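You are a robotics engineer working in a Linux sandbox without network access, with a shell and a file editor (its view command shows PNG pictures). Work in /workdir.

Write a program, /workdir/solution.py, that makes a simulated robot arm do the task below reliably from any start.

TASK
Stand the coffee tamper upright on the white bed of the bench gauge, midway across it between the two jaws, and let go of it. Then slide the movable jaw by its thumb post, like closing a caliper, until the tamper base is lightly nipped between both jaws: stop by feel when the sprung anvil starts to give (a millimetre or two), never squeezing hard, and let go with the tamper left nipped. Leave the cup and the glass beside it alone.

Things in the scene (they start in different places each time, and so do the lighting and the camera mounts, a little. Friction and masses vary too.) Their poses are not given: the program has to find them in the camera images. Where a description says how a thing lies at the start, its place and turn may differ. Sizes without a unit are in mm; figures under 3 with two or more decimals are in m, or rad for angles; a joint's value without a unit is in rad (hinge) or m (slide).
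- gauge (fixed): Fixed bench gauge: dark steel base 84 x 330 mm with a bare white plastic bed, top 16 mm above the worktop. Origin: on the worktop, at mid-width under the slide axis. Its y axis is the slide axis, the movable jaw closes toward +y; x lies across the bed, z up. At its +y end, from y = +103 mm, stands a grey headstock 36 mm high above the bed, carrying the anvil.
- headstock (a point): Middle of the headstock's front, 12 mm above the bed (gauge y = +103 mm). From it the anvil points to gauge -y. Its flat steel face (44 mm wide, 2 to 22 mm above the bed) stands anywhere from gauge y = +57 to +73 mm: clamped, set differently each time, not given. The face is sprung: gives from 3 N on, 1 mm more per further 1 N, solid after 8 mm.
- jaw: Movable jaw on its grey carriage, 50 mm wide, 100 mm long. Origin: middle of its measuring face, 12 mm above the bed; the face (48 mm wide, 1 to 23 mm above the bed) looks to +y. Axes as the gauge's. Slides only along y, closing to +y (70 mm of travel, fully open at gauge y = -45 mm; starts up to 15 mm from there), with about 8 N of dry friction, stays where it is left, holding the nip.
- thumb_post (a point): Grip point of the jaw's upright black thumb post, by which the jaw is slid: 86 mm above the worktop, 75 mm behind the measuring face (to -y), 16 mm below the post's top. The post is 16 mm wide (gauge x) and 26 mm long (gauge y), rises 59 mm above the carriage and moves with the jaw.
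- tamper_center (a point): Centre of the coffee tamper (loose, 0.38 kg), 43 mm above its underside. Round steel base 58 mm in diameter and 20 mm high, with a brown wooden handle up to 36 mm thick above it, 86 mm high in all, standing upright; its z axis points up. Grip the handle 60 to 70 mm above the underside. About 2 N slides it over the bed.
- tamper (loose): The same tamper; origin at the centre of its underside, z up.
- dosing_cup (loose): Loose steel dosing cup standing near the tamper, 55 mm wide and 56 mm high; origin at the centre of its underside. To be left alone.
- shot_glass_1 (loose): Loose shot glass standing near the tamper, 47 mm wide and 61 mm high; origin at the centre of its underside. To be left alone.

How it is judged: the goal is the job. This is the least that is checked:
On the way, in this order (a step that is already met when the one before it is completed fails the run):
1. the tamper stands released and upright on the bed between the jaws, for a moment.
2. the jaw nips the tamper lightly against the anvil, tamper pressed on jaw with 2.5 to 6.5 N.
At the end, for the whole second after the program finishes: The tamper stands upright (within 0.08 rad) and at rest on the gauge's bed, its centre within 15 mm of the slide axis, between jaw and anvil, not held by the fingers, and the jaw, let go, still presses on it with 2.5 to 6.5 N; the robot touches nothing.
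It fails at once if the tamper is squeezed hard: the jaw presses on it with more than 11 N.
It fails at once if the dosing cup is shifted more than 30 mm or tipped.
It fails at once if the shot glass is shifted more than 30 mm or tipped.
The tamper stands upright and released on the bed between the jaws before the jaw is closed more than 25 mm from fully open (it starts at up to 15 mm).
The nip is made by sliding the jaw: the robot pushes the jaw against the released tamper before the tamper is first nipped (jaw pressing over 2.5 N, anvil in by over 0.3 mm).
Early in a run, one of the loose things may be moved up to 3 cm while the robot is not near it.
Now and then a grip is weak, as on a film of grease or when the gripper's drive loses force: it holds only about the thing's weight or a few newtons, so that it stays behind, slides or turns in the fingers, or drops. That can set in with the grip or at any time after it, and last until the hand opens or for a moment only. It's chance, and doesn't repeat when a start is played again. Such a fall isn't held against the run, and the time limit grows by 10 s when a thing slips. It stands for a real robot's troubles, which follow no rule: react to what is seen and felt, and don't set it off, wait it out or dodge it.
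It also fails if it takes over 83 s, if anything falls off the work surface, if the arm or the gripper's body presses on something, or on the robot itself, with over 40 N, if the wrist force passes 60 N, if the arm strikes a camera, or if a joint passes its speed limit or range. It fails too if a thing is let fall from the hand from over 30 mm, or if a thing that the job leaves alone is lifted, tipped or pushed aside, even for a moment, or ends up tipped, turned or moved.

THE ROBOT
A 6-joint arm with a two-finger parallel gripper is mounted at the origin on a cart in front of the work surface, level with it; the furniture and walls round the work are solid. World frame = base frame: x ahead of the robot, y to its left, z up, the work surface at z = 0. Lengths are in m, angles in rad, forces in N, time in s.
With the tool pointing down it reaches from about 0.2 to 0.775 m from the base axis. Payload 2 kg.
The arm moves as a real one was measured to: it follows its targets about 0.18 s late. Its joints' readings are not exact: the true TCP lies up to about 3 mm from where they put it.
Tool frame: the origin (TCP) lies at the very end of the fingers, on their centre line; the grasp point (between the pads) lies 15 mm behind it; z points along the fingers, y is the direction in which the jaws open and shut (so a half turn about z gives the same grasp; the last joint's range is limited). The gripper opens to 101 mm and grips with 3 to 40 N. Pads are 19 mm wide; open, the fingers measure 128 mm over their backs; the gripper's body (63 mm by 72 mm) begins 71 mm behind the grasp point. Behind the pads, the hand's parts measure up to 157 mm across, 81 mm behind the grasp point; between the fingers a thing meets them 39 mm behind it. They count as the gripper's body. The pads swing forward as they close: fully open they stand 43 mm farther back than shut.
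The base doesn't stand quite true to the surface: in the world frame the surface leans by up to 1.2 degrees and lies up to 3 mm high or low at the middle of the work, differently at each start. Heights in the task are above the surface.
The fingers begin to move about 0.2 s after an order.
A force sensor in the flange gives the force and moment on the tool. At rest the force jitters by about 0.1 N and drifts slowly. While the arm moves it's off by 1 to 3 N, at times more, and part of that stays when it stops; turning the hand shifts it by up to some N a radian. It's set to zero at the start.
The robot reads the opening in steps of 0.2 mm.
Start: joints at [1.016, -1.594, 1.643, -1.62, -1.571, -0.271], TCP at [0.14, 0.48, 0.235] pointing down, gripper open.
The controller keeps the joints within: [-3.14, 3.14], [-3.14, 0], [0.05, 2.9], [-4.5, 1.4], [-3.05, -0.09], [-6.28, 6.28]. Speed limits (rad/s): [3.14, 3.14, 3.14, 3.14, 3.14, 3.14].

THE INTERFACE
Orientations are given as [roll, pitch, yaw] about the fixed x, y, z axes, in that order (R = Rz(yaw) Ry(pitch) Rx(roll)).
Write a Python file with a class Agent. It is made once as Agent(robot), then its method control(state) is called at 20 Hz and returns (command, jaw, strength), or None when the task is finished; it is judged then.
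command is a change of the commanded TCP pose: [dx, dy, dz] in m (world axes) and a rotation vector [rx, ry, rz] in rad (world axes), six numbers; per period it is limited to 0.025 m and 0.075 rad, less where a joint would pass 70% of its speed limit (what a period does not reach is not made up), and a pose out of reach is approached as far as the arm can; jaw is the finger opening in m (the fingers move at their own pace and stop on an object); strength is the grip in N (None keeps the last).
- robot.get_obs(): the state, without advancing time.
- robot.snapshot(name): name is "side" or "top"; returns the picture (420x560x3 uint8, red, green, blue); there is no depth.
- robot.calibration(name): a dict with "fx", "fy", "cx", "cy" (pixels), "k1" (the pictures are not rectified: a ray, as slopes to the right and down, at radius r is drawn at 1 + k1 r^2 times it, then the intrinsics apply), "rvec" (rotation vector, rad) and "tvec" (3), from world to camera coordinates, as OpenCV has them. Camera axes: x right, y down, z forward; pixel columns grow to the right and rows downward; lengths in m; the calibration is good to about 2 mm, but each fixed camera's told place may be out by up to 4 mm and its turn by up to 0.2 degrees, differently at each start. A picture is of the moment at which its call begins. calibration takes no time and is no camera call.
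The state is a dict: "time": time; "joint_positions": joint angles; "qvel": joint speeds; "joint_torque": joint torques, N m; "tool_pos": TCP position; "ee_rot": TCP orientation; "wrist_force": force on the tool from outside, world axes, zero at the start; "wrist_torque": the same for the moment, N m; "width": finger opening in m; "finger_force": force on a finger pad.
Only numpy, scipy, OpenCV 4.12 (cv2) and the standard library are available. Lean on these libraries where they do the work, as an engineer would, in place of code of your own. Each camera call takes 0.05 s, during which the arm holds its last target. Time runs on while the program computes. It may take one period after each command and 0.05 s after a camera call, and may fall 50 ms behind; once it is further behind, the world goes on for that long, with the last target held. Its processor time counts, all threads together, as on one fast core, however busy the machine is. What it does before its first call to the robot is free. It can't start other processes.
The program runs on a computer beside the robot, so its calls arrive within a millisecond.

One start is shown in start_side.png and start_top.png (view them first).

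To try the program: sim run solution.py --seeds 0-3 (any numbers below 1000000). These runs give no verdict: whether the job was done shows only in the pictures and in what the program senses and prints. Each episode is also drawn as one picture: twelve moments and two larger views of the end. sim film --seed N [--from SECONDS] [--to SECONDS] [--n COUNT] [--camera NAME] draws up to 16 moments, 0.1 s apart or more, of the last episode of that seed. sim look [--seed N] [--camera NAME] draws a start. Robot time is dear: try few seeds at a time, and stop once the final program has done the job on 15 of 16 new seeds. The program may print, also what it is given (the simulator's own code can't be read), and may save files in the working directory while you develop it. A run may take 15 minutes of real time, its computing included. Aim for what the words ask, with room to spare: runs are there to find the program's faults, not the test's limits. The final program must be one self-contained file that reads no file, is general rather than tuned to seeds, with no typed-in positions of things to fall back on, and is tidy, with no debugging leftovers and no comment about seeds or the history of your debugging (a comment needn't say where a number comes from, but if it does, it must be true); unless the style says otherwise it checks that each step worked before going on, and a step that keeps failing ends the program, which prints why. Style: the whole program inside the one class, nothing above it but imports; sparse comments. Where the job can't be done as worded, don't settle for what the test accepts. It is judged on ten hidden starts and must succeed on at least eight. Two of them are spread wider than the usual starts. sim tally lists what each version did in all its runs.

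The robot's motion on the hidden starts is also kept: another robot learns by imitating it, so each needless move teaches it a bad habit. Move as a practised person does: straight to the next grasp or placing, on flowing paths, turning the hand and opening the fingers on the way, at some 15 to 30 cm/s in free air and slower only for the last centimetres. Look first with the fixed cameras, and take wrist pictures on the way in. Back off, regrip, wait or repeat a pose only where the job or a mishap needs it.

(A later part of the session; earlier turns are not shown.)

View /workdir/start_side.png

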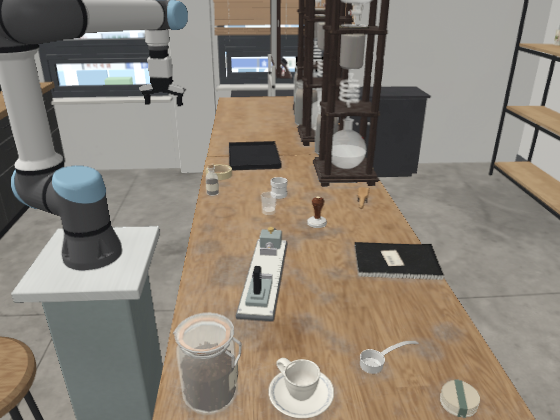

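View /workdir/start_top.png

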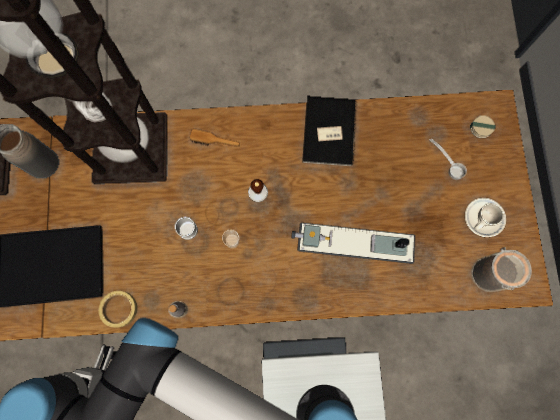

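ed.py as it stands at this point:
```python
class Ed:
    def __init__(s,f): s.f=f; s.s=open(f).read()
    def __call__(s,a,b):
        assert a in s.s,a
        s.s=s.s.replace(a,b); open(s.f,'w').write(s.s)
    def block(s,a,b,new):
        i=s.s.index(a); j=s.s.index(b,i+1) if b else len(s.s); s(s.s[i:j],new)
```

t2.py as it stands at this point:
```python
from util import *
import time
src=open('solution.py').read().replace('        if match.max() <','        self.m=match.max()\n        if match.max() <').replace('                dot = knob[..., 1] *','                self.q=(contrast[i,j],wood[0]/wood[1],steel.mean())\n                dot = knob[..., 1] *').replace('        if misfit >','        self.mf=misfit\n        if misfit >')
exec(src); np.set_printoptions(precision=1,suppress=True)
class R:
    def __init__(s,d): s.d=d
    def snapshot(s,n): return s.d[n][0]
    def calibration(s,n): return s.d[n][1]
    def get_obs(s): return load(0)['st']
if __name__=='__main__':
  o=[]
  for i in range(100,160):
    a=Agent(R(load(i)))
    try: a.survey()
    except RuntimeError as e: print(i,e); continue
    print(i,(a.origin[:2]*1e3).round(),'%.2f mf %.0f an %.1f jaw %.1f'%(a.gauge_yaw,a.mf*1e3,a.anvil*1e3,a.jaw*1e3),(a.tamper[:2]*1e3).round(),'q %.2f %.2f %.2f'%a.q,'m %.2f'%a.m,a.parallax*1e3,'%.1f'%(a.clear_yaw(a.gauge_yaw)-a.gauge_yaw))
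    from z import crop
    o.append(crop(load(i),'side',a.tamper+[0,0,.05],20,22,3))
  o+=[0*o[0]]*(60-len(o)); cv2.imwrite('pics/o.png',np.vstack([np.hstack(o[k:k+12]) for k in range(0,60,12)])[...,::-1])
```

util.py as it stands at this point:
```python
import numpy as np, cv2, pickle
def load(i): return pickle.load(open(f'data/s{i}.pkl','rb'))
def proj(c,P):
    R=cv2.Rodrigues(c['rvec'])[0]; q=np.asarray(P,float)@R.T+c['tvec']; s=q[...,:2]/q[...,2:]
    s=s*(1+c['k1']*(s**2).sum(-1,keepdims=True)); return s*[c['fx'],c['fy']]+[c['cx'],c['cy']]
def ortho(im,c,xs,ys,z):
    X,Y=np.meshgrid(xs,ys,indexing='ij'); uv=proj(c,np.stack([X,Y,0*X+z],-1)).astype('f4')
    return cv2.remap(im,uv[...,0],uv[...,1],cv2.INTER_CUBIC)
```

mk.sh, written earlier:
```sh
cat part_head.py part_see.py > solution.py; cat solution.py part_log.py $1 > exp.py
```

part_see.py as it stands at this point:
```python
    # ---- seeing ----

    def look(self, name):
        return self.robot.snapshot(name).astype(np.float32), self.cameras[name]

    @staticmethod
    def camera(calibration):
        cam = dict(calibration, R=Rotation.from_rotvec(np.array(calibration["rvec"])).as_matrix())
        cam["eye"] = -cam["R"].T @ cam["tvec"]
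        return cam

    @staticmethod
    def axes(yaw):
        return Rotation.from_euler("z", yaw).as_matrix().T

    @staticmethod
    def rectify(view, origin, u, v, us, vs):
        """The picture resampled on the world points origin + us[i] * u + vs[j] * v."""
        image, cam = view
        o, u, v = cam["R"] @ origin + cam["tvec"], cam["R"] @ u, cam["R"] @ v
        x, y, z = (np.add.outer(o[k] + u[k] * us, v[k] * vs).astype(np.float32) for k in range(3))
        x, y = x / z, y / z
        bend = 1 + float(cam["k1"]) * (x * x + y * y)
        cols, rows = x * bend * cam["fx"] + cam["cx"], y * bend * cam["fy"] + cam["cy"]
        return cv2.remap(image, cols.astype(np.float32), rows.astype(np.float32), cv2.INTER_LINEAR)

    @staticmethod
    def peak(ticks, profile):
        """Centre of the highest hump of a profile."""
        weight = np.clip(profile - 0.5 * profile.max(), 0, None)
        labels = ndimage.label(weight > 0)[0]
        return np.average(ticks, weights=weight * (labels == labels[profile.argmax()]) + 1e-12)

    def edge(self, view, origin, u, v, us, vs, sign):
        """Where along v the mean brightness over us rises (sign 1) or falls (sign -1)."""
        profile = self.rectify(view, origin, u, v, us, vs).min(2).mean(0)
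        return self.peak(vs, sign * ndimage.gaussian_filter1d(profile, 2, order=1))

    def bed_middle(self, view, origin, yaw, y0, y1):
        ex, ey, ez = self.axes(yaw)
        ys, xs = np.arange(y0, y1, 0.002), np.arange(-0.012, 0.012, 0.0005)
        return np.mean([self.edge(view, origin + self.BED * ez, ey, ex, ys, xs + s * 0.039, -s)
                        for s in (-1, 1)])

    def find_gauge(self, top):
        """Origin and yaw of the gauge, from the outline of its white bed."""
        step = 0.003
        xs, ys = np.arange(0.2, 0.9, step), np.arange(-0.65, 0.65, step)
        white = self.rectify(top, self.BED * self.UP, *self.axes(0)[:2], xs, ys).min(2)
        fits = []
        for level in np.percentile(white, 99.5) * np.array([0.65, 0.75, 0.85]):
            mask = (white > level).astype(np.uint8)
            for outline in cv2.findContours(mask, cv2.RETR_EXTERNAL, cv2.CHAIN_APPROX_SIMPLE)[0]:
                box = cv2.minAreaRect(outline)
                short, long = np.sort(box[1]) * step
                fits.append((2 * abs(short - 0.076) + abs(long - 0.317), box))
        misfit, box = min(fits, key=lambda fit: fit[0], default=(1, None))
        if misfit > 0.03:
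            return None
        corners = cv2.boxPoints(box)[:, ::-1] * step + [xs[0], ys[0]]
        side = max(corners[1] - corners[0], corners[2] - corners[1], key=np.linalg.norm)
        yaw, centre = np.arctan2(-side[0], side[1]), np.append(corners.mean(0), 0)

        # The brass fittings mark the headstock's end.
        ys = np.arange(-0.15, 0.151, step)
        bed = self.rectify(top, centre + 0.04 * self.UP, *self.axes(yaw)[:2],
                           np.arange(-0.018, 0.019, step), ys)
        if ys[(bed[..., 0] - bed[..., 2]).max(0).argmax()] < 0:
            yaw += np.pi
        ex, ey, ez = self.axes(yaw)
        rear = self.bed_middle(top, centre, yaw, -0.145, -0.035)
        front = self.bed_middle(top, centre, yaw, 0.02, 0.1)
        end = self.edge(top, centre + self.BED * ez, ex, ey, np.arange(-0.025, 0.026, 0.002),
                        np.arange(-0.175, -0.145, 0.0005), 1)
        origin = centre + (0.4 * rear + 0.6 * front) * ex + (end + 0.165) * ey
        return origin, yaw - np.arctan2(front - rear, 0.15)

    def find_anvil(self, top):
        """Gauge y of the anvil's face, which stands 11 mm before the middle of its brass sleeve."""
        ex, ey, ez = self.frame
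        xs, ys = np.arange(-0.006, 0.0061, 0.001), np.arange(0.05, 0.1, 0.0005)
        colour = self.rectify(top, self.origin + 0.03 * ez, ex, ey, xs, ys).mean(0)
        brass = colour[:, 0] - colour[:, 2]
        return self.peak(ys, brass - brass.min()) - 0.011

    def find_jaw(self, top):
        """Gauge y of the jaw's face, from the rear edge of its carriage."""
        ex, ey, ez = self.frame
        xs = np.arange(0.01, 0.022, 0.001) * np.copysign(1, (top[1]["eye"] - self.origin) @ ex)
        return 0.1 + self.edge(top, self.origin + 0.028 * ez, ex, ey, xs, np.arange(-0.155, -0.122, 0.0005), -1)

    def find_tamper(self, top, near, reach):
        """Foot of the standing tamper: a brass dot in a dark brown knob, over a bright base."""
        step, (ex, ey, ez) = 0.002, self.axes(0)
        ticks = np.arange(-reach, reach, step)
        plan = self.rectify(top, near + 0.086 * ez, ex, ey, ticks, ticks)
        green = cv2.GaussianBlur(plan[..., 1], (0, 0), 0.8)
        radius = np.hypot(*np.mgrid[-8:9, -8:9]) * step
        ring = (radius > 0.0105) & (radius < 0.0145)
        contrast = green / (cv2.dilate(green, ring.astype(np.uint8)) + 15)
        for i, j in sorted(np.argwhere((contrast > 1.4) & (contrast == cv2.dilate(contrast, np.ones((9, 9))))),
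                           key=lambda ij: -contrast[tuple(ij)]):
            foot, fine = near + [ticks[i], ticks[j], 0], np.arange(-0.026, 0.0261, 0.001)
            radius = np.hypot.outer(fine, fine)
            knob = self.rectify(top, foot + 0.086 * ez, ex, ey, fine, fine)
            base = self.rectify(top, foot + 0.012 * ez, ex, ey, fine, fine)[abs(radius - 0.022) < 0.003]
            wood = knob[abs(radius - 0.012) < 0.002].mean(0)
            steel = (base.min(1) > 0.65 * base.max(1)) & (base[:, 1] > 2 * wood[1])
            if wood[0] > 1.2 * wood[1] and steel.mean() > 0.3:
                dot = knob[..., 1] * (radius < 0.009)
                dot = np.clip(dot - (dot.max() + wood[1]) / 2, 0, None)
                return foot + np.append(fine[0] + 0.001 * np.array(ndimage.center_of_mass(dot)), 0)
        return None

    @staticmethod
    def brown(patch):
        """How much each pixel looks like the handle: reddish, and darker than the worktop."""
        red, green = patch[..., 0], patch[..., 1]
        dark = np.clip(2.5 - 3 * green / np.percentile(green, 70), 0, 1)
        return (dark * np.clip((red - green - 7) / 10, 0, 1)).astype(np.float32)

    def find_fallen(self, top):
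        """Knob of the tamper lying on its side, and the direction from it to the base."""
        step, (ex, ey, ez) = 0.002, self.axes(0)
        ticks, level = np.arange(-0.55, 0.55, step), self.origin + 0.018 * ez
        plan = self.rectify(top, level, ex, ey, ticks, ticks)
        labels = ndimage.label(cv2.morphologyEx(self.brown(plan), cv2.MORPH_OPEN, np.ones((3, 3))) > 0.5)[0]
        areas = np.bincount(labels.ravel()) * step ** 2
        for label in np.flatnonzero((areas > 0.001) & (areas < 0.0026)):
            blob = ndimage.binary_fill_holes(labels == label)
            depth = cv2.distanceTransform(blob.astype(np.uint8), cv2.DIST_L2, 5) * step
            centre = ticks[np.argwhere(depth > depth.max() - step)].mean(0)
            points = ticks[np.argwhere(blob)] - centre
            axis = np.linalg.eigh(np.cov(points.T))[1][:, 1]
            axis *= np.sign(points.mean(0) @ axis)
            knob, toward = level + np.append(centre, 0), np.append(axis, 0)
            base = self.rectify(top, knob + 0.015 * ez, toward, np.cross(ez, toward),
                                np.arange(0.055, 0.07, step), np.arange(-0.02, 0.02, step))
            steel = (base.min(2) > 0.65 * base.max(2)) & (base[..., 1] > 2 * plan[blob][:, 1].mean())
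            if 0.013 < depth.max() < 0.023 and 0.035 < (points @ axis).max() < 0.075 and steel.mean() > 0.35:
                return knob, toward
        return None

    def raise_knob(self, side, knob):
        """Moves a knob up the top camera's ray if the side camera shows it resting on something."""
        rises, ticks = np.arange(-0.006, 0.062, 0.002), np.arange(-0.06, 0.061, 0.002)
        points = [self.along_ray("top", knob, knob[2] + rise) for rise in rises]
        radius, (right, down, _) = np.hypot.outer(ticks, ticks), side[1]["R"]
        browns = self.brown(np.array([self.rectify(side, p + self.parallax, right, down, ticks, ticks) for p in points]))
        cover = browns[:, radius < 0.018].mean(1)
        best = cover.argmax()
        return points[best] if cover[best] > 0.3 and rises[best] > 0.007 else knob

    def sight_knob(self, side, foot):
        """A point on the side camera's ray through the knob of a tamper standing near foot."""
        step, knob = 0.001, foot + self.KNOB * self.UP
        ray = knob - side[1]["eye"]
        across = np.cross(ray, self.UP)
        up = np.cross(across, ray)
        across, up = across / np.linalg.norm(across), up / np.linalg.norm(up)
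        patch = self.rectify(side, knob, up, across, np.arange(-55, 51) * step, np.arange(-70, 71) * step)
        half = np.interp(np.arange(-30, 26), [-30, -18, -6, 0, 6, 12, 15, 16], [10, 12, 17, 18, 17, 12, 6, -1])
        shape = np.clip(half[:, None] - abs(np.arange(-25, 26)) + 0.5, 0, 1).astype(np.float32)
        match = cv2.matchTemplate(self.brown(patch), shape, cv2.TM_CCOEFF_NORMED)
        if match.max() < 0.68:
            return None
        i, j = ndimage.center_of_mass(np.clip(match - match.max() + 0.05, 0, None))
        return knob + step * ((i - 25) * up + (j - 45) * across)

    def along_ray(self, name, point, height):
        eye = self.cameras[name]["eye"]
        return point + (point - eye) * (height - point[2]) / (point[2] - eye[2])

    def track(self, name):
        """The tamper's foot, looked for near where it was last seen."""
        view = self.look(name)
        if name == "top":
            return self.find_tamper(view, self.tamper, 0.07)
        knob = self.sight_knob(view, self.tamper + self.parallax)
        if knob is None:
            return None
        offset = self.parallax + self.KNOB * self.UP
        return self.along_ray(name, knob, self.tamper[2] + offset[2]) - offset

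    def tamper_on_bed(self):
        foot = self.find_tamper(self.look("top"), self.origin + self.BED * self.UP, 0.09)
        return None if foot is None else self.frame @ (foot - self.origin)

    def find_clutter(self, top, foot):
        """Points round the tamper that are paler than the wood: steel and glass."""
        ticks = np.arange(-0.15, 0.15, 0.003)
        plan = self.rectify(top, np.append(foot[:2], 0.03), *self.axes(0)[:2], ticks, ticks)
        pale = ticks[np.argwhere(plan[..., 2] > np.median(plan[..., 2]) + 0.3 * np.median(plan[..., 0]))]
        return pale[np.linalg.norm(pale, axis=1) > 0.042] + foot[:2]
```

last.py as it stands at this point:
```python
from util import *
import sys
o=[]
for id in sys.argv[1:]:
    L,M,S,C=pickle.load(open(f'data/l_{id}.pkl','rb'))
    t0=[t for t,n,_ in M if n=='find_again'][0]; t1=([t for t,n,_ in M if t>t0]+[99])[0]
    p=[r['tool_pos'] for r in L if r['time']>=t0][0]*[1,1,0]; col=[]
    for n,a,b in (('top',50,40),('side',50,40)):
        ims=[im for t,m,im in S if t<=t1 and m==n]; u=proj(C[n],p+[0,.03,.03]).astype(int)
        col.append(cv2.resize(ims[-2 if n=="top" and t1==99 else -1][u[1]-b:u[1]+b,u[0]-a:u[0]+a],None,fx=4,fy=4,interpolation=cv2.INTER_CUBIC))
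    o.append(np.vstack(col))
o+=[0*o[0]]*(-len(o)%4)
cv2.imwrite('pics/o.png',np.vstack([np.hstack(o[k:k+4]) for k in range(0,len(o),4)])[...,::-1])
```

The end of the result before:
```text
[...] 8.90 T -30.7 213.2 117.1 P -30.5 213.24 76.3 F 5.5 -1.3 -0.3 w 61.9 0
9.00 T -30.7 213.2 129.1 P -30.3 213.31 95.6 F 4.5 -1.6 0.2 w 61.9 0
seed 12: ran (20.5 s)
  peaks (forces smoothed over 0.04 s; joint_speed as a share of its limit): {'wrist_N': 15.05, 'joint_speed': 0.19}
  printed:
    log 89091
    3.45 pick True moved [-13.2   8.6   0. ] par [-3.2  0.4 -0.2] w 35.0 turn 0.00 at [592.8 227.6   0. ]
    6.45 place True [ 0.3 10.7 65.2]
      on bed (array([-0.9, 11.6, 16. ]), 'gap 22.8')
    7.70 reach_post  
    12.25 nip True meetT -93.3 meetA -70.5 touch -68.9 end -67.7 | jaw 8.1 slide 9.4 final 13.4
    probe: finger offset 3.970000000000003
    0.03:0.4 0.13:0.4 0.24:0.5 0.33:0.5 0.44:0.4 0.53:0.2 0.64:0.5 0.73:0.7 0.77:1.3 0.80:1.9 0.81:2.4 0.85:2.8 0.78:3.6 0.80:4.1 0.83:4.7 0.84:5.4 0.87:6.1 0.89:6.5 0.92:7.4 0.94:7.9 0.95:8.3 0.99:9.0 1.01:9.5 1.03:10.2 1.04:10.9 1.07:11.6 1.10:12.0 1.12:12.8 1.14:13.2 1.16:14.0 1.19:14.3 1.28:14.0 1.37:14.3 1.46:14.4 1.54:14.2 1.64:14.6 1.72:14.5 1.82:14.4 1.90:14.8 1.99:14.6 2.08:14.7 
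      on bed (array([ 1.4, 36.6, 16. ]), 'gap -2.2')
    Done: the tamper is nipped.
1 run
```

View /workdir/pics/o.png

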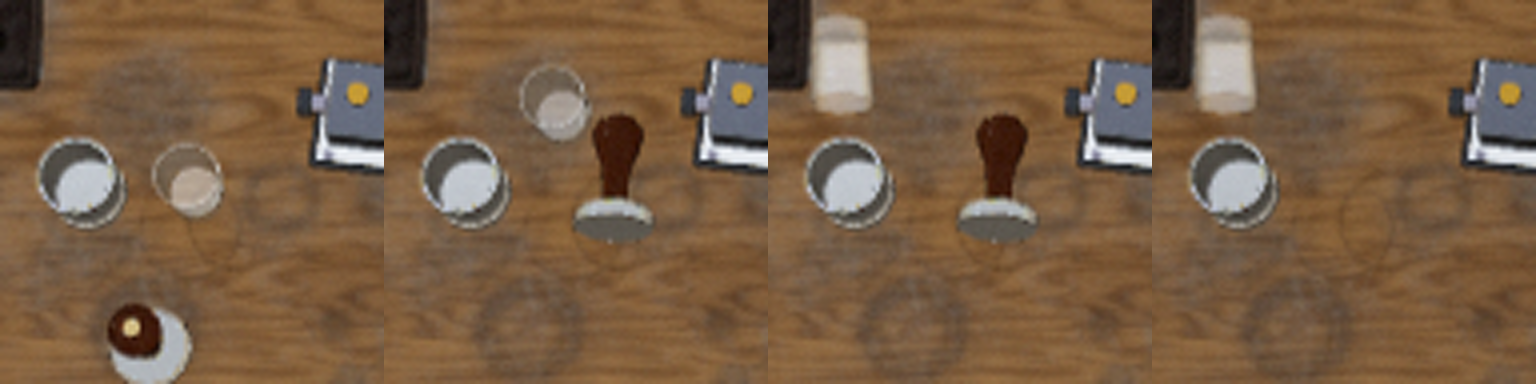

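```bash
cd /workdir; python3 - <<'E'
from ed import Ed
r=Ed('part_see.py')
r.block("    def find_clutter(",None,'''    def find_clutter(self, top, foot):
        """Points paler than the wood, so steel or glass, other than the tamper and the gauge."""
        ticks = np.arange(-0.45, 0.45, 0.003)
        plan = self.rectify(top, np.append(foot[:2], 0.02), *self.axes(0)[:2], ticks, ticks)
        wood = np.median(plan[np.ix_(abs(ticks) < 0.15, abs(ticks) < 0.15)], axis=(0, 1))
        pale = ticks[np.argwhere(plan[..., 2] > wood[2] + 0.35 * wood[0])] + foot[:2]
        on_gauge = np.all(abs((pale - self.origin[:2]) @ self.frame[:2, :2].T) < [0.05, 0.19], axis=1)
        return pale[~on_gauge & (np.linalg.norm(pale - foot[:2], axis=1) > 0.04)]
''')
r=Ed('part_head.py')
r("from scipy.spatial.transform","from scipy.spatial import KDTree\nfrom scipy.spatial.transform")
r("""        route = self.path([lifted - 0.035 * up, lifted, high, high - 0.03 * up, goal + 0.008 * up],
                          turn, end_speed=0.012)""","""        route = self.path([lifted - 0.035 * up, *self.skirt(lifted, high), high - 0.03 * up, goal + 0.008 * up],
                          turn, end_speed=0.012)""")
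r.block("        points = np.array([self.target, *points])","        speed = min(speed","        curve, arc = self.curve([self.target, *points])\n")
r("    def path(",'''    @staticmethod
    def curve(points):
        """The polyline through points with its corners rounded, and the length along it."""
        degree = min(2, len(points) - 1)
        knots = np.r_[[0] * degree, np.linspace(0, 1, len(points) - degree + 1), [1] * degree]
        curve = BSpline(knots, np.array(points), degree)(np.linspace(0, 1, 200))
        return curve, np.r_[0, np.linalg.norm(np.diff(curve, axis=0), axis=1).cumsum()]

    def skirt(self, start, end):
        """Straight from start to end, or a slight bow if that would pass over the cup or the glass."""
        line = end - start
        if np.linalg.norm(line[:2]) < 0.12:
            return [start, end]
        aside, clutter = np.cross(line, self.UP) / np.linalg.norm(line), KDTree(self.clutter)
        vias = [start + along * line + bow * aside for along in (0.15, 0.35, 0.55)
                for bow in (-0.09, -0.06, -0.03, 0.03, 0.06, 0.09)]

        def cost(route):
            curve, arc = self.curve([start, *route, end])
            under = set().union(*clutter.query_ball_point(curve[::4, :2], self.RADIUS + 0.003))
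            return arc[-1] + 0.001 * len(under) + 0.012 * len(route)

        return min([[start, end]] + [[start, via, end] for via in vias if np.hypot(*via[:2]) < 0.72], key=cost)

    def path(''')
r('"""Timed points on a rounded path through points, each','"""Timed points along the curve from here through points, each')
r("""        route = [np.append(grasp[:2], 0.16)""","""        if self.under_fingers(knob, yaw, 0.055) > 15:
            raise RuntimeError("the tamper has fallen too close to something that must be left alone")
        route = [np.append(grasp[:2], 0.16)""")
r.block("    def clear_yaw(","    def to_world",'''    def under_fingers(self, place, yaw, reach):
        x, y = abs(self.axes(yaw)[:2, :2] @ (self.clutter - place[:2]).T)
        return np.sum((x < 0.018) & (y < reach))

    def clear_yaw(self, wanted):
        """The hand yaw nearest to wanted that keeps the fingers away from the tamper's neighbours."""
        return min(wanted + np.linspace(-0.9, 0.9, 19),
                   key=lambda yaw: self.under_fingers(self.tamper, yaw, 0.07) + 15 * abs(yaw - wanted))

''')
r("""                    if foot is None:
                        return knob, found[1]
                    self.tamper = knob - self.KNOB * self.UP
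                    self.clutter = self.find_clutter(top, self.tamper)
                    return None
""","""                    self.tamper = knob + self.KNOB * found[1]
                    self.clutter = self.find_clutter(top, self.tamper)
                    return (knob, found[1]) if foot is None else None
""")
r("(foot + self.KNOB * self.UP, None)","(foot + self.KNOB * self.UP, -self.UP)")
r("np.linalg.norm(foot - self.tamper) < 0.015","np.linalg.norm(foot - self.tamper) < 0.025")
E
sh mk.sh; cat > t4.py <<'E'
from t2 import *
o=[];T=[]
for i in list(range(8))+list(range(100,122)):
    a=Agent(R(load(i))); a.survey(); im,c=load(i)['top']; v=ortho(im,c,np.arange(.8,.25,-.002),np.arange(.5,-.25,-.002),.02)
    px=lambda p:np.c_[(.5-p[:,1])/.002,(.8-p[:,0])/.002].astype(int)
    for p in px(a.clutter): cv2.circle(v,tuple(p),0,(0,0,255),-1)
    t=time.time(); e=a.to_world([0,.013,0]); r=a.skirt(a.tamper,e); t1=time.time(); a.clear_yaw(0); T.append((t1-t,time.time()-t1))
    cv2.polylines(v,[px(a.curve([a.tamper,*r,e])[0])],False,(0,255,0)); o.append(cv2.resize(v,None,fx=.85,fy=.85,interpolation=cv2.INTER_AREA))
print(np.max(T,0)*1e3); cv2.imwrite('pics/o.png',np.vstack([np.hstack(o[k:k+5]) for k in range(0,30,5)])[...,::-1])
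E
python3 t4.py
```

View /workdir/pics/o.png

```bash
cd /workdir; cat solution.py | head -330
```

```text
[5.5 2.3]
```

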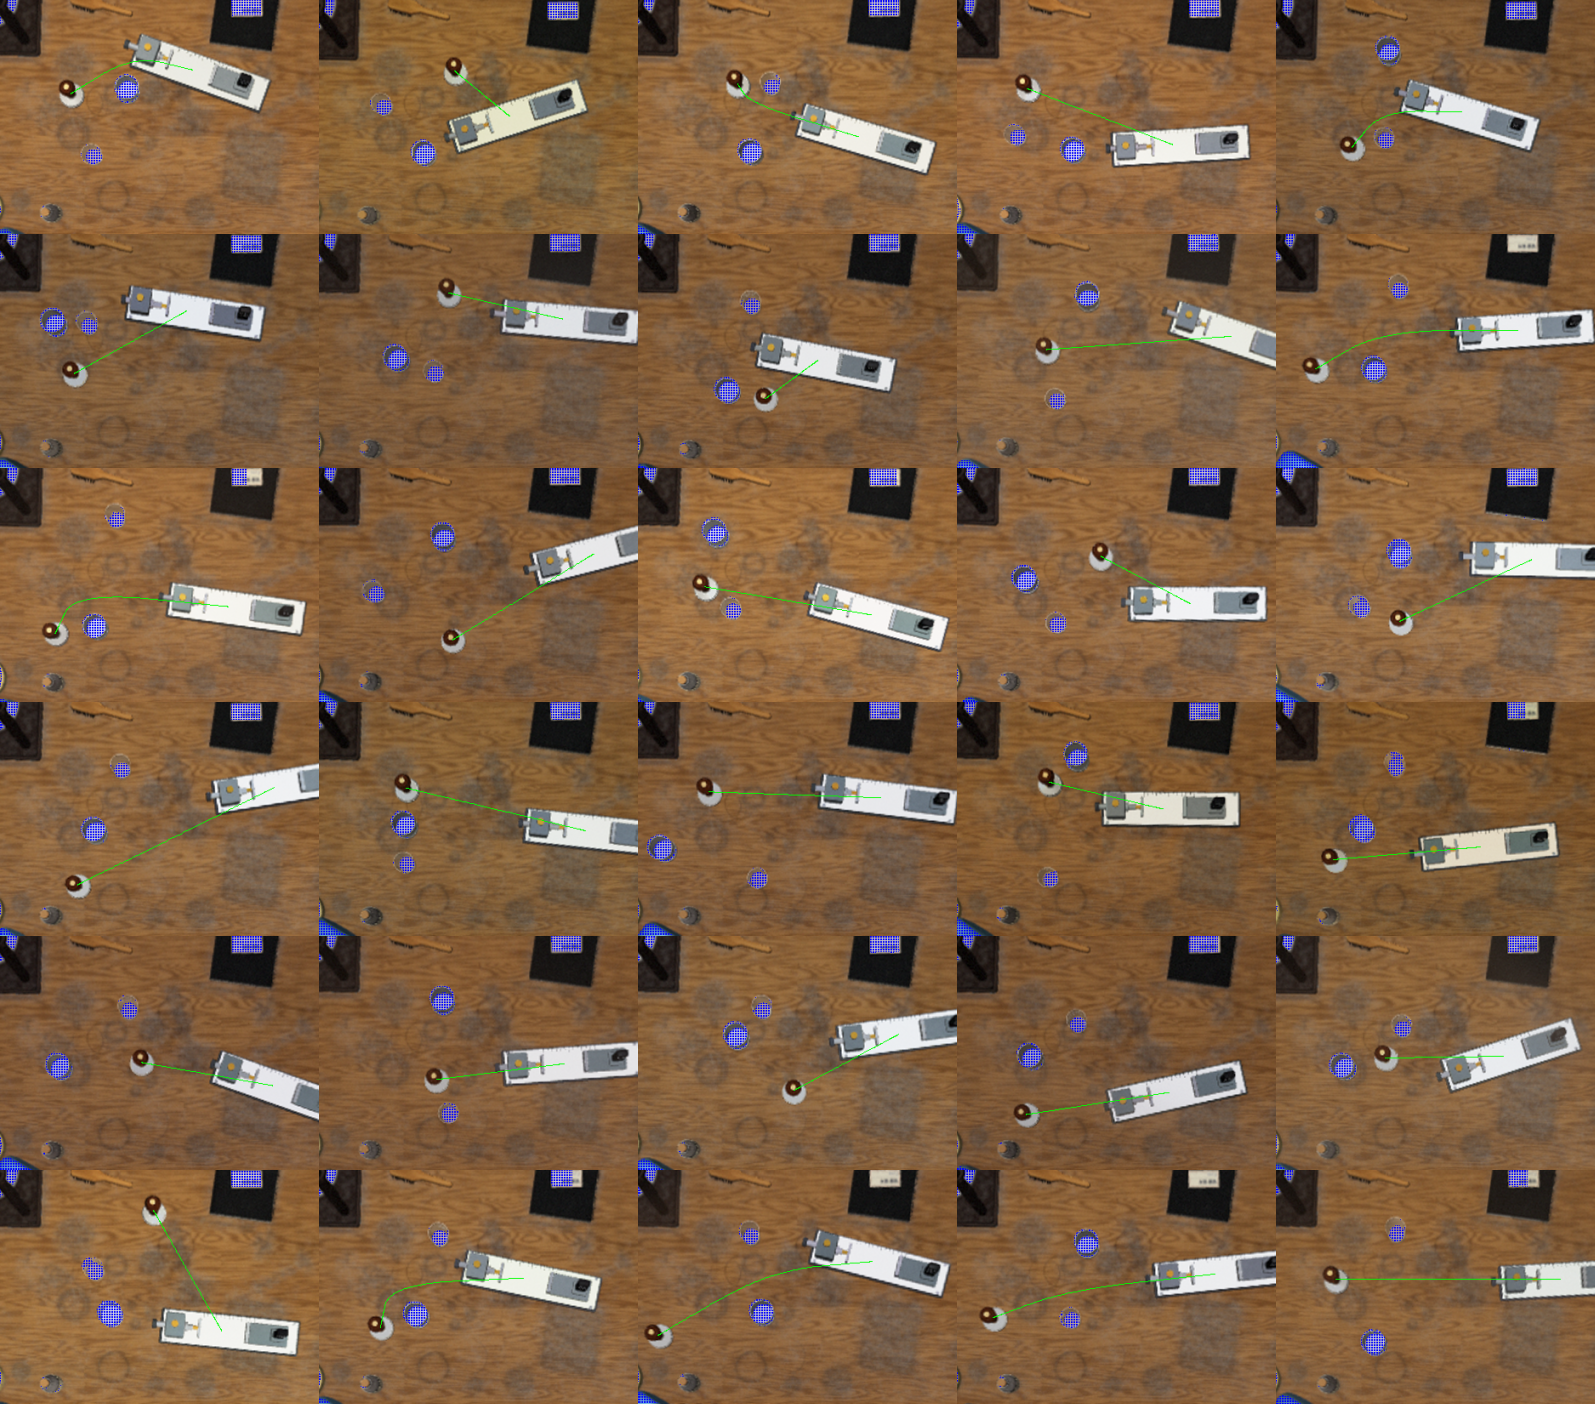

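```text
import cv2
import numpy as np
from scipy import ndimage
from scipy.interpolate import BSpline
from scipy.spatial import KDTree
from scipy.spatial.transform import Rotation


class Agent:
    """Stands the tamper on the gauge, then slides the jaw until the anvil is felt to give."""

    DT = 0.05
    UP = np.array([0.0, 0.0, 1.0])
    BED = 0.016
    RADIUS = 0.029
    KNOB = 0.071         # height of the handle's thickest part
    GRIP = 0.047         # TCP height that puts the pads' middle 66 mm up the handle
    POST_GRIP = 0.069    # the same for 86 mm up the post
    POST_BACK = 0.075
    CARRY = 0.09         # clears cup, glass and headstock
    WIDE = 0.09          # fingertips stay above the cup and the glass
    AJAR = 0.062
    GIVE = 0.0012        # how far the anvil is pushed in
    FLEX = 0.00011       # the arm's give, m/N
    FIRM = 18.0
    TRIES = 5

    def __init__(self, robot):
        cv2.setNumThreads(1)
        self.robot = robot
        self.cameras = {name: self.camera(robot.calibration(name)) for name in ("top", "side")}
        self.state = robot.get_obs()
        self.target, self.yaw = np.array(self.state["tool_pos"]), self.state["ee_rot"][2]
        self.opening, self.strength = self.state["width"], 30.0
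        self.home = self.target
        self.lifts = []
        self.steps = self.job()

    def control(self, state):
        self.state = state
        self.lifts = self.lifts[-14:] + [state["wrist_force"][2]]
        try:
            return next(self.steps, None)
        except RuntimeError as reason:
            print("Stopped:", reason)
            return None

    # ---- the job ----

    def job(self):
        self.survey()
        located = True
        for attempt in range(self.TRIES):
            fallen = None if located else (yield from self.find_again())
            holding = yield from (self.pick_fallen(*fallen) if fallen else self.pick(watch=attempt == 0))
            seen = (yield from self.reach_post()) if holding and (yield from self.place()) else None
            located = seen is not None
            if located:
                if self.well_placed(seen):
                    break
                self.tamper = self.origin + seen @ self.frame
        else:
            raise RuntimeError("could not stand the tamper between the jaws")
        self.meets_tamper = self.set_down[1] - self.RADIUS - self.POST_BACK
        self.meets_anvil = self.meets_tamper + self.anvil - self.RADIUS - seen[1]
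        self.felt, self.touch = [], None
        for _ in range(self.TRIES):
            nipped = yield from self.nip()
            yield from self.release(self.AJAR)
            if nipped:
                break
        yield from self.glide([self.target + 0.06 * self.UP])
        if not nipped:
            raise RuntimeError("could not keep hold of the thumb post")
        seen = self.tamper_on_bed()
        if seen is None or abs(seen[0]) > 0.015 or abs(seen[1] + self.RADIUS - self.anvil) > 0.006:
            raise RuntimeError("the anvil was felt, but the tamper is not seen standing against it")
        print("Done: the tamper is nipped.")

    def survey(self):
        for _ in range(self.TRIES):
            top, side = self.look("top"), self.look("side")
            gauge = self.find_gauge(top)
            self.tamper = self.find_tamper(top, np.array([0.3, 0.0, 0.0]), 0.65)
            if gauge is not None and self.tamper is not None:
                break
        else:
            raise RuntimeError(f"the {'gauge' if gauge is None else 'tamper'} is not to be seen")
        self.origin, self.gauge_yaw = gauge
        self.frame = self.axes(self.gauge_yaw)
        self.anvil, self.jaw = self.find_anvil(top), self.find_jaw(top)
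        self.clutter = self.find_clutter(top, self.tamper)

        # Places are kept as the top camera sees them; the hand aims between the two cameras.
        knob = self.sight_knob(side, self.tamper)
        self.parallax = np.zeros(3) if knob is None else knob - self.tamper - self.KNOB * self.UP
        if np.linalg.norm(self.parallax) > 0.02:
            self.parallax = np.zeros(3)
        self.shift = self.parallax * [0.5, 0, 0.45]

    def pick(self, watch):
        """Grips the standing tamper, following it with the cameras on the way in if watch is set."""
        self.opening, self.strength, self.hold = self.WIDE, self.FIRM, self.GRIP
        planned, yaw0 = self.tamper, self.yaw
        grasp = planned + self.shift + self.GRIP * self.UP
        above = np.append(grasp[:2], np.clip(self.target[2], grasp[2] + 0.07, grasp[2] + 0.13))
        wanted = self.nearest_yaw(self.gauge_yaw, grasp)
        yaw, nudge = self.clear_yaw(wanted), np.zeros(3)
        for n, (point, share) in enumerate(self.path([above, grasp + 0.04 * self.UP, grasp], wanted - yaw0)):
            nudge += np.clip(self.tamper - planned - nudge, -0.005, 0.005)
            yield self.step(point + nudge, yaw0 + share * (yaw - yaw0))
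            if self.bumped(10):
                return False
            distance = np.linalg.norm(self.state["tool_pos"] - grasp - nudge)
            if watch and n % 3 == 2 and 0.06 < distance < 0.3:
                foot = self.track("top" if distance > 0.19 else "side")
                if foot is not None and np.linalg.norm(foot - self.tamper) > 0.003:
                    self.tamper = foot
                    yaw = self.clear_yaw(wanted)
        yield from self.glide([grasp + self.tamper - planned], yaw)
        return 0.03 < (yield from self.grip()) < 0.042

    def pick_fallen(self, knob, toward_base):
        """Pinches the knob lightly and lifts, so that the heavy base swings under it."""
        self.opening, self.strength, self.hold = 0.07, 5.0, self.KNOB - 0.013
        grasp, up = knob + self.shift - 0.013 * self.UP, self.UP
        yaw = self.nearest_yaw(np.arctan2(toward_base[1], toward_base[0]), grasp)
        if self.under_fingers(knob, yaw, 0.055) > 15:
            raise RuntimeError("the tamper has fallen too close to something that must be left alone")
        route = [np.append(grasp[:2], 0.16), grasp + 0.08 * up, grasp]
        if not ((yield from self.glide(route, yaw, guarded=True)) and 0.028 < (yield from self.grip()) < 0.042):
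            return False
        yield from self.glide([grasp + 0.05 * up, grasp + 0.075 * up + 0.05 * toward_base], speed=0.1)
        self.strength = self.FIRM
        for _ in range(6):
            yield self.step()
        return self.state["width"] > 0.028

    def place(self):
        held, start, yaw0, up = self.state["width"], self.target, self.yaw, self.UP
        goal = self.to_world([0, (self.anvil + self.jaw) / 2, self.BED + self.hold])
        turn = self.nearest_yaw(self.gauge_yaw, start) - yaw0
        high = goal + (self.CARRY - self.BED) * up
        if self.to_gauge(start)[1] < self.jaw:
            high += 0.035 * up  # the post may be in the way
        lifted = np.append(start[:2], max(high[2], start[2] + 0.04))
        route = self.path([lifted - 0.035 * up, *self.skirt(lifted, high), high - 0.03 * up, goal + 0.008 * up],
                          turn, end_speed=0.012)
        share = 0
        while True:
            slip = held - self.state["width"]
            landing = share > 0.7 and np.linalg.norm(self.target - goal) < 0.036
            if slip > 0.008 or (landing and self.target[2] < goal[2] - 0.025):
                return False
            if landing and self.bumped(4.5):
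                break
            creep = (self.target - 0.012 * self.DT * up, 1)
            # A tamper that has slid in the fingers hangs lower, so it is let down slowly sooner.
            point, share = creep if landing and slip > 0.00055 else next(route, creep)
            yield self.step(point, yaw0 + share * turn)
        self.opening = self.AJAR
        yield self.step(np.append(self.target[:2], self.state["tool_pos"][2] + 0.0001))
        self.set_down = self.to_gauge(self.state["tool_pos"])
        yield from self.release(self.AJAR)
        return True

    def reach_post(self):
        """Hops over to the post; returns where the tamper is seen, at once if it stands badly."""
        up, level = self.UP, np.clip(self.set_down[2] - self.BED - self.hold, -0.007, 0.004)
        post = self.to_world([0, self.jaw - self.POST_BACK + 0.001, self.POST_GRIP + level])
        over = np.append(post[:2], max(post[2], self.target[2]) + 0.055)
        route = [self.target + 0.04 * up, np.append(self.target[:2], over[2]), over, post + 0.03 * up, post]
        seen, nudge = None, np.zeros(3)
        for n, (point, _) in enumerate(self.path(route)):
            yield self.step(point + nudge)
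            clear = self.to_gauge(self.state["tool_pos"])[1] < self.set_down[1] - 0.085
            if seen is None and clear and n % 2:
                seen = self.tamper_on_bed()
                if seen is not None:
                    if not self.well_placed(seen):
                        break
                    # The fingers centred the tamper, so this is the camera's error along the slide.
                    nudge = (self.set_down[1] - seen[1]) * self.frame[1]
        return self.tamper_on_bed() if seen is None else seen

    def well_placed(self, seen):
        return self.hold == self.GRIP and abs(seen[0]) < 0.008 and abs(seen[1] - self.set_down[1]) < 0.013

    def nip(self):
        """Slides the jaw until the push steps up by the anvil's preload, then GIVE further."""
        rest = []
        self.strength = 30.0
        for command in self.grip():
            rest.append(self.state["wrist_force"])
            yield command
        held, zero = self.state["width"], np.mean(rest[:6], axis=0)
        if not 0.022 < held < 0.028:
            return False
        while True:
            across, back, lift = self.frame @ (self.state["wrist_force"] - zero)
            held = min(held, self.state["width"])
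            push, spread = -back, self.state["width"] - held
            y, aim = self.to_gauge(self.state["tool_pos"])[1] - spread / 2, self.to_gauge(self.target)[1]
            if spread > 0.0012 or held < 0.022:
                self.opening = self.AJAR
                yield self.step(self.target + (y - 0.0012 - aim) * self.frame[1])
                return False
            if push > 19 or y > self.meets_anvil + 0.007:
                yield from self.release(self.AJAR)
                raise RuntimeError("the jaw jams" if push > 19 else "the anvil was not felt")
            if spread < 0.0005 and (not self.felt or y > self.felt[-1][0]):
                self.felt.append((y, push))
                self.touch = self.find_touch()
            if self.touch is None:
                speed = np.clip(3 * (self.meets_anvil - 0.0025 - aim), 0.004, 0.05)
            elif y < self.touch + self.GIVE:
                speed = np.clip((self.touch + self.GIVE + self.FLEX * push - aim) / self.DT, 0.0008, 0.004)
            else:
                return True
            ease = 1e-5 * np.clip([across, 0, lift], -20, 20)
            yield self.step(self.target + (ease + [0, speed * self.DT, 0]) @ self.frame)

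    def find_touch(self):
        """Where the push rose, and has stayed, above that which slides jaw and tamper together."""
        ys, push = np.array(self.felt).T
        end = (ys[-1] if self.touch is None else self.touch) - 0.0008
        sliding = push[(ys > end - 0.005) & (ys < end)]
        earliest = np.clip(self.meets_tamper + 0.005, self.meets_anvil - 0.008, self.meets_anvil - 0.003)
        if ys[-1] < earliest or len(sliding) < 3:
            return None
        high = push - np.median(sliding) > 2.0
        if self.touch is not None:
            return self.touch if high[-4:].any() else None
        return ys[np.flatnonzero(~high)[-1] + 1] if high[-2:].all() else None

    def find_again(self):
        """Finds the tamper after a miss or a slip; returns its knob and bearing if it lies."""
        yield self.step(np.array(self.state["tool_pos"]))
        yield from self.release(self.AJAR)
        yield from self.glide([np.append(self.target[:2], max(self.target[2], 0.14))])
        foot = self.track("side")
        if foot is not None and foot[2] < 0.005 and np.linalg.norm(foot - self.tamper) < 0.025:
            self.tamper = foot
            return None
        drawn_in = np.append(0.3 * self.target[:2] / np.linalg.norm(self.target[:2]), 0.2)
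        for viewpoint in (drawn_in, self.home):
            yield from self.glide([viewpoint])
            before = None
            for n in range(20):
                for _ in range(4):
                    yield self.step()
                top = self.look("top")
                foot = self.find_tamper(top, self.origin, 0.55)
                found = self.find_fallen(top) if foot is None else (foot + self.KNOB * self.UP, -self.UP)
                if found is None:
                    if n:
                        break
                elif before is None or np.linalg.norm(found[0] - before) > 0.0015:
                    before = found[0]  # it may still be rolling
                else:
                    knob = self.raise_knob(self.look("side"), found[0])
                    self.tamper = knob + self.KNOB * found[1]
                    self.clutter = self.find_clutter(top, self.tamper)
                    return (knob, found[1]) if foot is None else None
        raise RuntimeError("the tamper was lost and is not to be seen at rest anywhere")

    # ---- moving ----

    def step(self, target=None, yaw=None):
        move = np.zeros(3) if target is None else target - self.target
        move *= min(1, 0.024 / (np.linalg.norm(move) + 1e-9))
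        turn = 0.0 if yaw is None else np.clip(yaw - self.yaw, -0.06, 0.06)
        self.target, self.yaw = self.target + move, self.yaw + turn
        return np.r_[move, 0, 0, turn], self.opening, self.strength

    @staticmethod
    def curve(points):
        """The polyline through points with its corners rounded, and the length along it."""
        degree = min(2, len(points) - 1)
        knots = np.r_[[0] * degree, np.linspace(0, 1, len(points) - degree + 1), [1] * degree]
        curve = BSpline(knots, np.array(points), degree)(np.linspace(0, 1, 200))
        return curve, np.r_[0, np.linalg.norm(np.diff(curve, axis=0), axis=1).cumsum()]

    def skirt(self, start, end):
        """Straight from start to end, or a slight bow if that would pass over the cup or the glass."""
        line = end - start
        if np.linalg.norm(line[:2]) < 0.12:
            return [start, end]
        aside, clutter = np.cross(line, self.UP) / np.linalg.norm(line), KDTree(self.clutter)
        vias = [start + along * line + bow * aside for along in (0.15, 0.35, 0.55)
                for bow in (-0.09, -0.06, -0.03, 0.03, 0.06, 0.09)]

        def cost(route):
            curve, arc = self.curve([start, *route, end])
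            under = set().union(*clutter.query_ball_point(curve[::4, :2], self.RADIUS + 0.003))
            return arc[-1] + 0.001 * len(under) + 0.012 * len(route)

        return min([[start, end]] + [[start, via, end] for via in vias if np.hypot(*via[:2]) < 0.72], key=cost)

    def path(self, points, turn=0.0, speed=0.28, end_speed=0.0):
        """Timed points along the curve from here through points, each with the share of the turn due."""
        curve, arc = self.curve([self.target, *points])
        speed = min(speed, max(0.05, 0.85 * arc[-1] / (abs(turn) + 1e-6)))
        done, v, then = 0.0, 0.0, self.robot.get_obs()["time"]
        while done < arc[-1] - 1e-5:
            now = self.robot.get_obs()["time"]
            dt, then = np.clip(now - then, self.DT, 2 * self.DT), now
            v = min(speed, v + 0.8 * dt, np.sqrt(end_speed ** 2 + 0.8 * (arc[-1] - done)))
            done += v * dt
            yield np.array([np.interp(done, arc, c) for c in curve.T]), min(1, done / (0.8 * arc[-1]))

    def glide(self, points, yaw=None, speed=0.28, guarded=False):
        yaw0, turn = self.yaw, 0 if yaw is None else yaw - self.yaw
        for point, share in self.path(points, turn, speed):
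            yield self.step(point, yaw0 + share * turn)
            if guarded and self.bumped(8):
                return False
        while abs(yaw0 + turn - self.yaw) > 1e-6:
            yield self.step(None, yaw0 + turn)
        return True

    def bumped(self, force):
        """Whether something has just begun to push the hand up."""
        return self.lifts[-1] > np.median(self.lifts) + force

    def grip(self):
        self.opening, widths = 0.0, []
        while len(widths) < 8 or (self.state["finger_force"] < 0.6 * self.strength and widths[-4] - widths[-1] > 0.0003):
            yield self.step()
            widths.append(self.state["width"])
```

```bash
cd /workdir; python3 - <<'E'
from ed import Ed
r=Ed('part_head.py')
r("""            if landing and self.bumped(4.5):
""","""            height = self.state["tool_pos"][2] - goal[2]
            if landing and self.bumped(5 if height < 0.011 else 9):
""")
r("""        return self.tamper_on_bed() if seen is None else seen
""","""        if seen is None:
            yield from self.glide([over, over - 0.08 * self.frame[1]])  # the wrist may be hiding it
            seen = self.tamper_on_bed()
            if seen is not None and self.well_placed(seen):
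                nudge = (self.set_down[1] - seen[1]) * self.frame[1]
                yield from self.glide([point + nudge for point in route[2:]])
        elif not self.well_placed(seen):
            yield from self.glide([np.append(self.target[:2], over[2])])
        return seen
""")
r("self.glide([over, over - 0.08","self.glide([post + 0.03 * up, over, over - 0.08")
r("        yield from self.glide([self.target + 0.06 * self.UP])\n","        yield from self.glide([self.target + 0.06 * self.UP, self.target + 0.08 * self.UP - 0.035 * self.frame[1]])\n")
r('self.state["width"], 30.0\n','self.state["width"], self.FIRM\n')
r("self.lifts","self.upthrust")
r("    def place(self):\n",'    def place(self):\n        """Carries the tamper to midway between the jaws and lets go once the bed is felt."""\n')
r=Ed('part_see.py')
r("""        for i, j in sorted(np.argwhere((contrast > 1.4) & (contrast == cv2.dilate(contrast, np.ones((9, 9))))),
                           key=lambda ij: -contrast[tuple(ij)]):
""","""        spots = np.argwhere((contrast > 1.4) & (contrast == cv2.dilate(contrast, np.ones((9, 9)))))
        for i, j in sorted(spots, key=lambda spot: -contrast[tuple(spot)]):
""")
E
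sh mk.sh; sim run exp.py --seeds 117,119,146,152,131,159,104,122 | grep -v drawn | tee r1.txt
cat > ends.py <<'E'
from util import *
import re,sys
o=[]
for id in re.findall(r'log (\d+)',open(sys.argv[1]).read()):
    L,M,S,C=pickle.load(open(f'data/l_{id}.pkl','rb')); T=[im for t,n,im in S if n=='top']; mid=[im for t,n,im in S if n=='top' and t<3.5][-1]
    o.append(np.hstack([ortho(im,C['top'],np.arange(.78,.28,-.0017),np.arange(.5,-.22,-.0017),.02) for im in (mid,T[-1])]))
    t0=[t for t,n,_ in M if n=='place'][0]; t1=[t for t,n,_ in M if n=='reach_post'][0]; f=np.array([r['wrist_force'][2] for r in L if t0+.3<r['time']<t1-.5])
    print(id,'max false bump %.1f'%max(f[k]-np.median(f[k-14:k+1]) for k in range(14,len(f))))
cv2.imwrite('pics/o.png',np.vstack([np.hstack(o[k:k+2]) for k in range(0,len(o),2)])[...,::-1])
E
python3 ends.py r1.txt
```

View /workdir/pics/o.png

```text
seed 117: ran (14.4 s)
  peaks (forces smoothed over 0.04 s; joint_speed as a share of its limit): {'wrist_N': 19.64, 'joint_speed': 0.25}
  printed:
    log 49061
    3.85 pick True moved [ -3.9 -26.    0. ] par [ 5.4 -0.8  0.6] w 35.0 turn -0.00 at [696.3 114.    0. ]
    7.20 place True [ 0.2 12.4 60.2]
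      on bed (array([-0.7, 12.9, 16. ]), 'gap 23.3')
    8.45 reach_post  
    12.00 nip True meetT -91.6 meetA -68.3 touch -69.1 end -67.9 | jaw 8.2 slide 9.6 final 13.6
      on bed (array([-3.3, 35.8, 16. ]), 'gap 0.4')
    Done: the tamper is nipped.
seed 119: ran (15.25 s)
  peaks (forces smoothed over 0.04 s; joint_speed as a share of its limit): {'wrist_N': 13.35, 'joint_speed': 0.3}
  printed:
    log 16835
    2.85 pick True moved [0. 0. 0.] par [-0.7  1.5  3.7] w 35.1 turn 0.00 at [407.7 455.7   0. ]
    7.05 place True [ 0.  12.2 60. ]
      on bed (array([-1.9, 15.5, 16. ]), 'gap 24.7')
    8.30 reach_post  
    12.85 nip True meetT -91.8 meetA -67.1 touch -66.4 end -65.2 | jaw 8.5 slide 9.6 final 12.9
      on bed (array([-1. , 40.1, 16. ]), 'gap 0.1')
    Done: the tamper is nipped.
seed 146: ran (14.95 s)
  peaks (forces smoothed over 0.04 s; joint_speed as a share of its limit): {'wrist_N': 15.32, 'joint_speed': 0.18}
  printed:
    log 30410
    3.25 pick True moved [0. 0. 0.] par [-0.8 -1.9 -4.4] w 35.1 turn 0.40 at [553.8 224.4   0. ]
    6.20 place True [ 0.3 15.1 68.9]
      on bed (array([ 0.5, 16.8, 16. ]), 'gap 27.9')
    7.45 reach_post  
    12.55 nip True meetT -88.9 meetA -61.0 touch -58.6 end -57.3 | jaw 8.0 slide 9.2 final 13.1
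      on bed (array([-3.7, 47.4, 16. ]), 'gap -2.7')
    Done: the tamper is nipped.
seed 152: ran (14.5 s)
  peaks (forces smoothed over 0.04 s; joint_speed as a share of its limit): {'wrist_N': 19.14, 'joint_speed': 0.28}
  printed:
    log 64640
    2.60 pick True moved [ -5.6 -16.8   0. ] par [ 7.6 -0.1 -1.5] w 35.1 turn -0.00 at [332.2 289.7   0. ]
    6.55 place True [ 0.2 13.8 60.4]
      on bed (array([-2.6, 13.2, 16. ]), 'gap 20.6')
    7.75 reach_post  
    12.10 nip True meetT -90.2 meetA -69.6 touch -68.2 end -67.0 | jaw 8.1 slide 9.5 final 13.5
      on bed (array([-0.3, 35.3, 16. ]), 'gap -1.5')
    Done: the tamper is nipped.
seed 131: ran (15.3 s)
  peaks (forces smoothed over 0.04 s; joint_speed as a share of its limit): {'wrist_N': 13.2, 'joint_speed': 0.23}
  printed:
    log 71363
    3.30 pick True moved [0. 0. 0.] par [ 4.8 -2.5 -4.4] w 35.1 turn -0.00 at [611.8 356.7   0. ]
    7.05 place True [ 0.2 13.3 63.9]
      on bed (array([ 0.3, 15.8, 16. ]), 'gap 13.0')
    8.25 reach_post  
    12.90 nip True meetT -90.7 meetA -77.6 touch -75.3 end -74.1 | jaw 8.3 slide 8.7 final 12.3
      on bed (array([ 1.7, 30.4, 16. ]), 'gap -1.6')
    Done: the tamper is nipped.
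seed 159: ran (14.35 s)
  peaks (forces smoothed over 0.04 s; joint_speed as a share of its limit): {'wrist_N': 14.61, 'joint_speed': 0.21}
  printed:
    log 8557
    3.10 pick True moved [-15.1  10.6   0. ] par [ 3.9 -1.6 -3. ] w 35.3 turn 0.00 at [502.6 260.2   0. ]
    6.20 place True [ 0.1 16.5 64.9]
      on bed (array([-0.1, 14.2, 16. ]), 'gap 29.3')
    7.45 reach_post  
    11.95 nip True meetT -87.5 meetA -58.2 touch -57.0 end -55.8 | jaw 7.8 slide 9.5 final 13.0
      on bed (array([ 2.5, 45.3, 16. ]), 'gap -1.7')
    Done: the tamper is nipped.
seed 104: ran (14.05 s)
  peaks (forces smoothed over 0.04 s; joint_speed as a share of its limit): {'wrist_N': 18.16, 'joint_speed': 0.25}
  printed:
    log 84749
    3.00 pick True moved [0. 0. 0.] par [ 2.7 -0.3 -0.4] w 35.1 turn 0.00 at [512.3 341.5   0. ]
    6.75 place True [ 0.3 14.4 59.1]
      on bed (array([-0.6, 12.8, 16. ]), 'gap 20.9')
    7.95 reach_post  
    11.65 nip True meetT -89.6 meetA -68.7 touch -68.8 end -67.6 | jaw 8.2 slide 9.3 final 12.7
      on bed (array([ 0.1, 33.8, 16. ]), 'gap -0.1')
    Done: the tamper is nipped.
seed 122: ran (14.6 s)
  peaks (forces smoothed over 0.04 s; joint_speed as a share of its limit): {'wrist_N': 16.45, 'joint_speed': 0.21}
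  printed:
    log 68187
    3.35 pick True moved [ 2.9 20.9  0. ] par [ 9.4 -3.3 -4.8] w 35.1 turn -0.00 at [608.4 294.7   0. ]
    6.40 place True [ 0.3 16.5 63.9]
      on bed (array([-0.2, 15.6, 16. ]), 'gap 25.9')
    7.65 reach_post  
    12.20 nip True meetT -87.5 meetA -61.5 touch -59.5 end -58.3 | jaw 8.0 slide 8.7 final 13.3
      on bed (array([-1.3, 42.5, 16. ]), 'gap -1.0')
    Done: the tamper is nipped.
8 run
49061 max false bump 2.0
16835 max false bump 1.7
30410 max false bump 2.7
64640 max false bump 2.1
71363 max false bump 1.5
8557 max false bump 2.2
84749 max false bump 1.9
68187 max false bump 1.6
```

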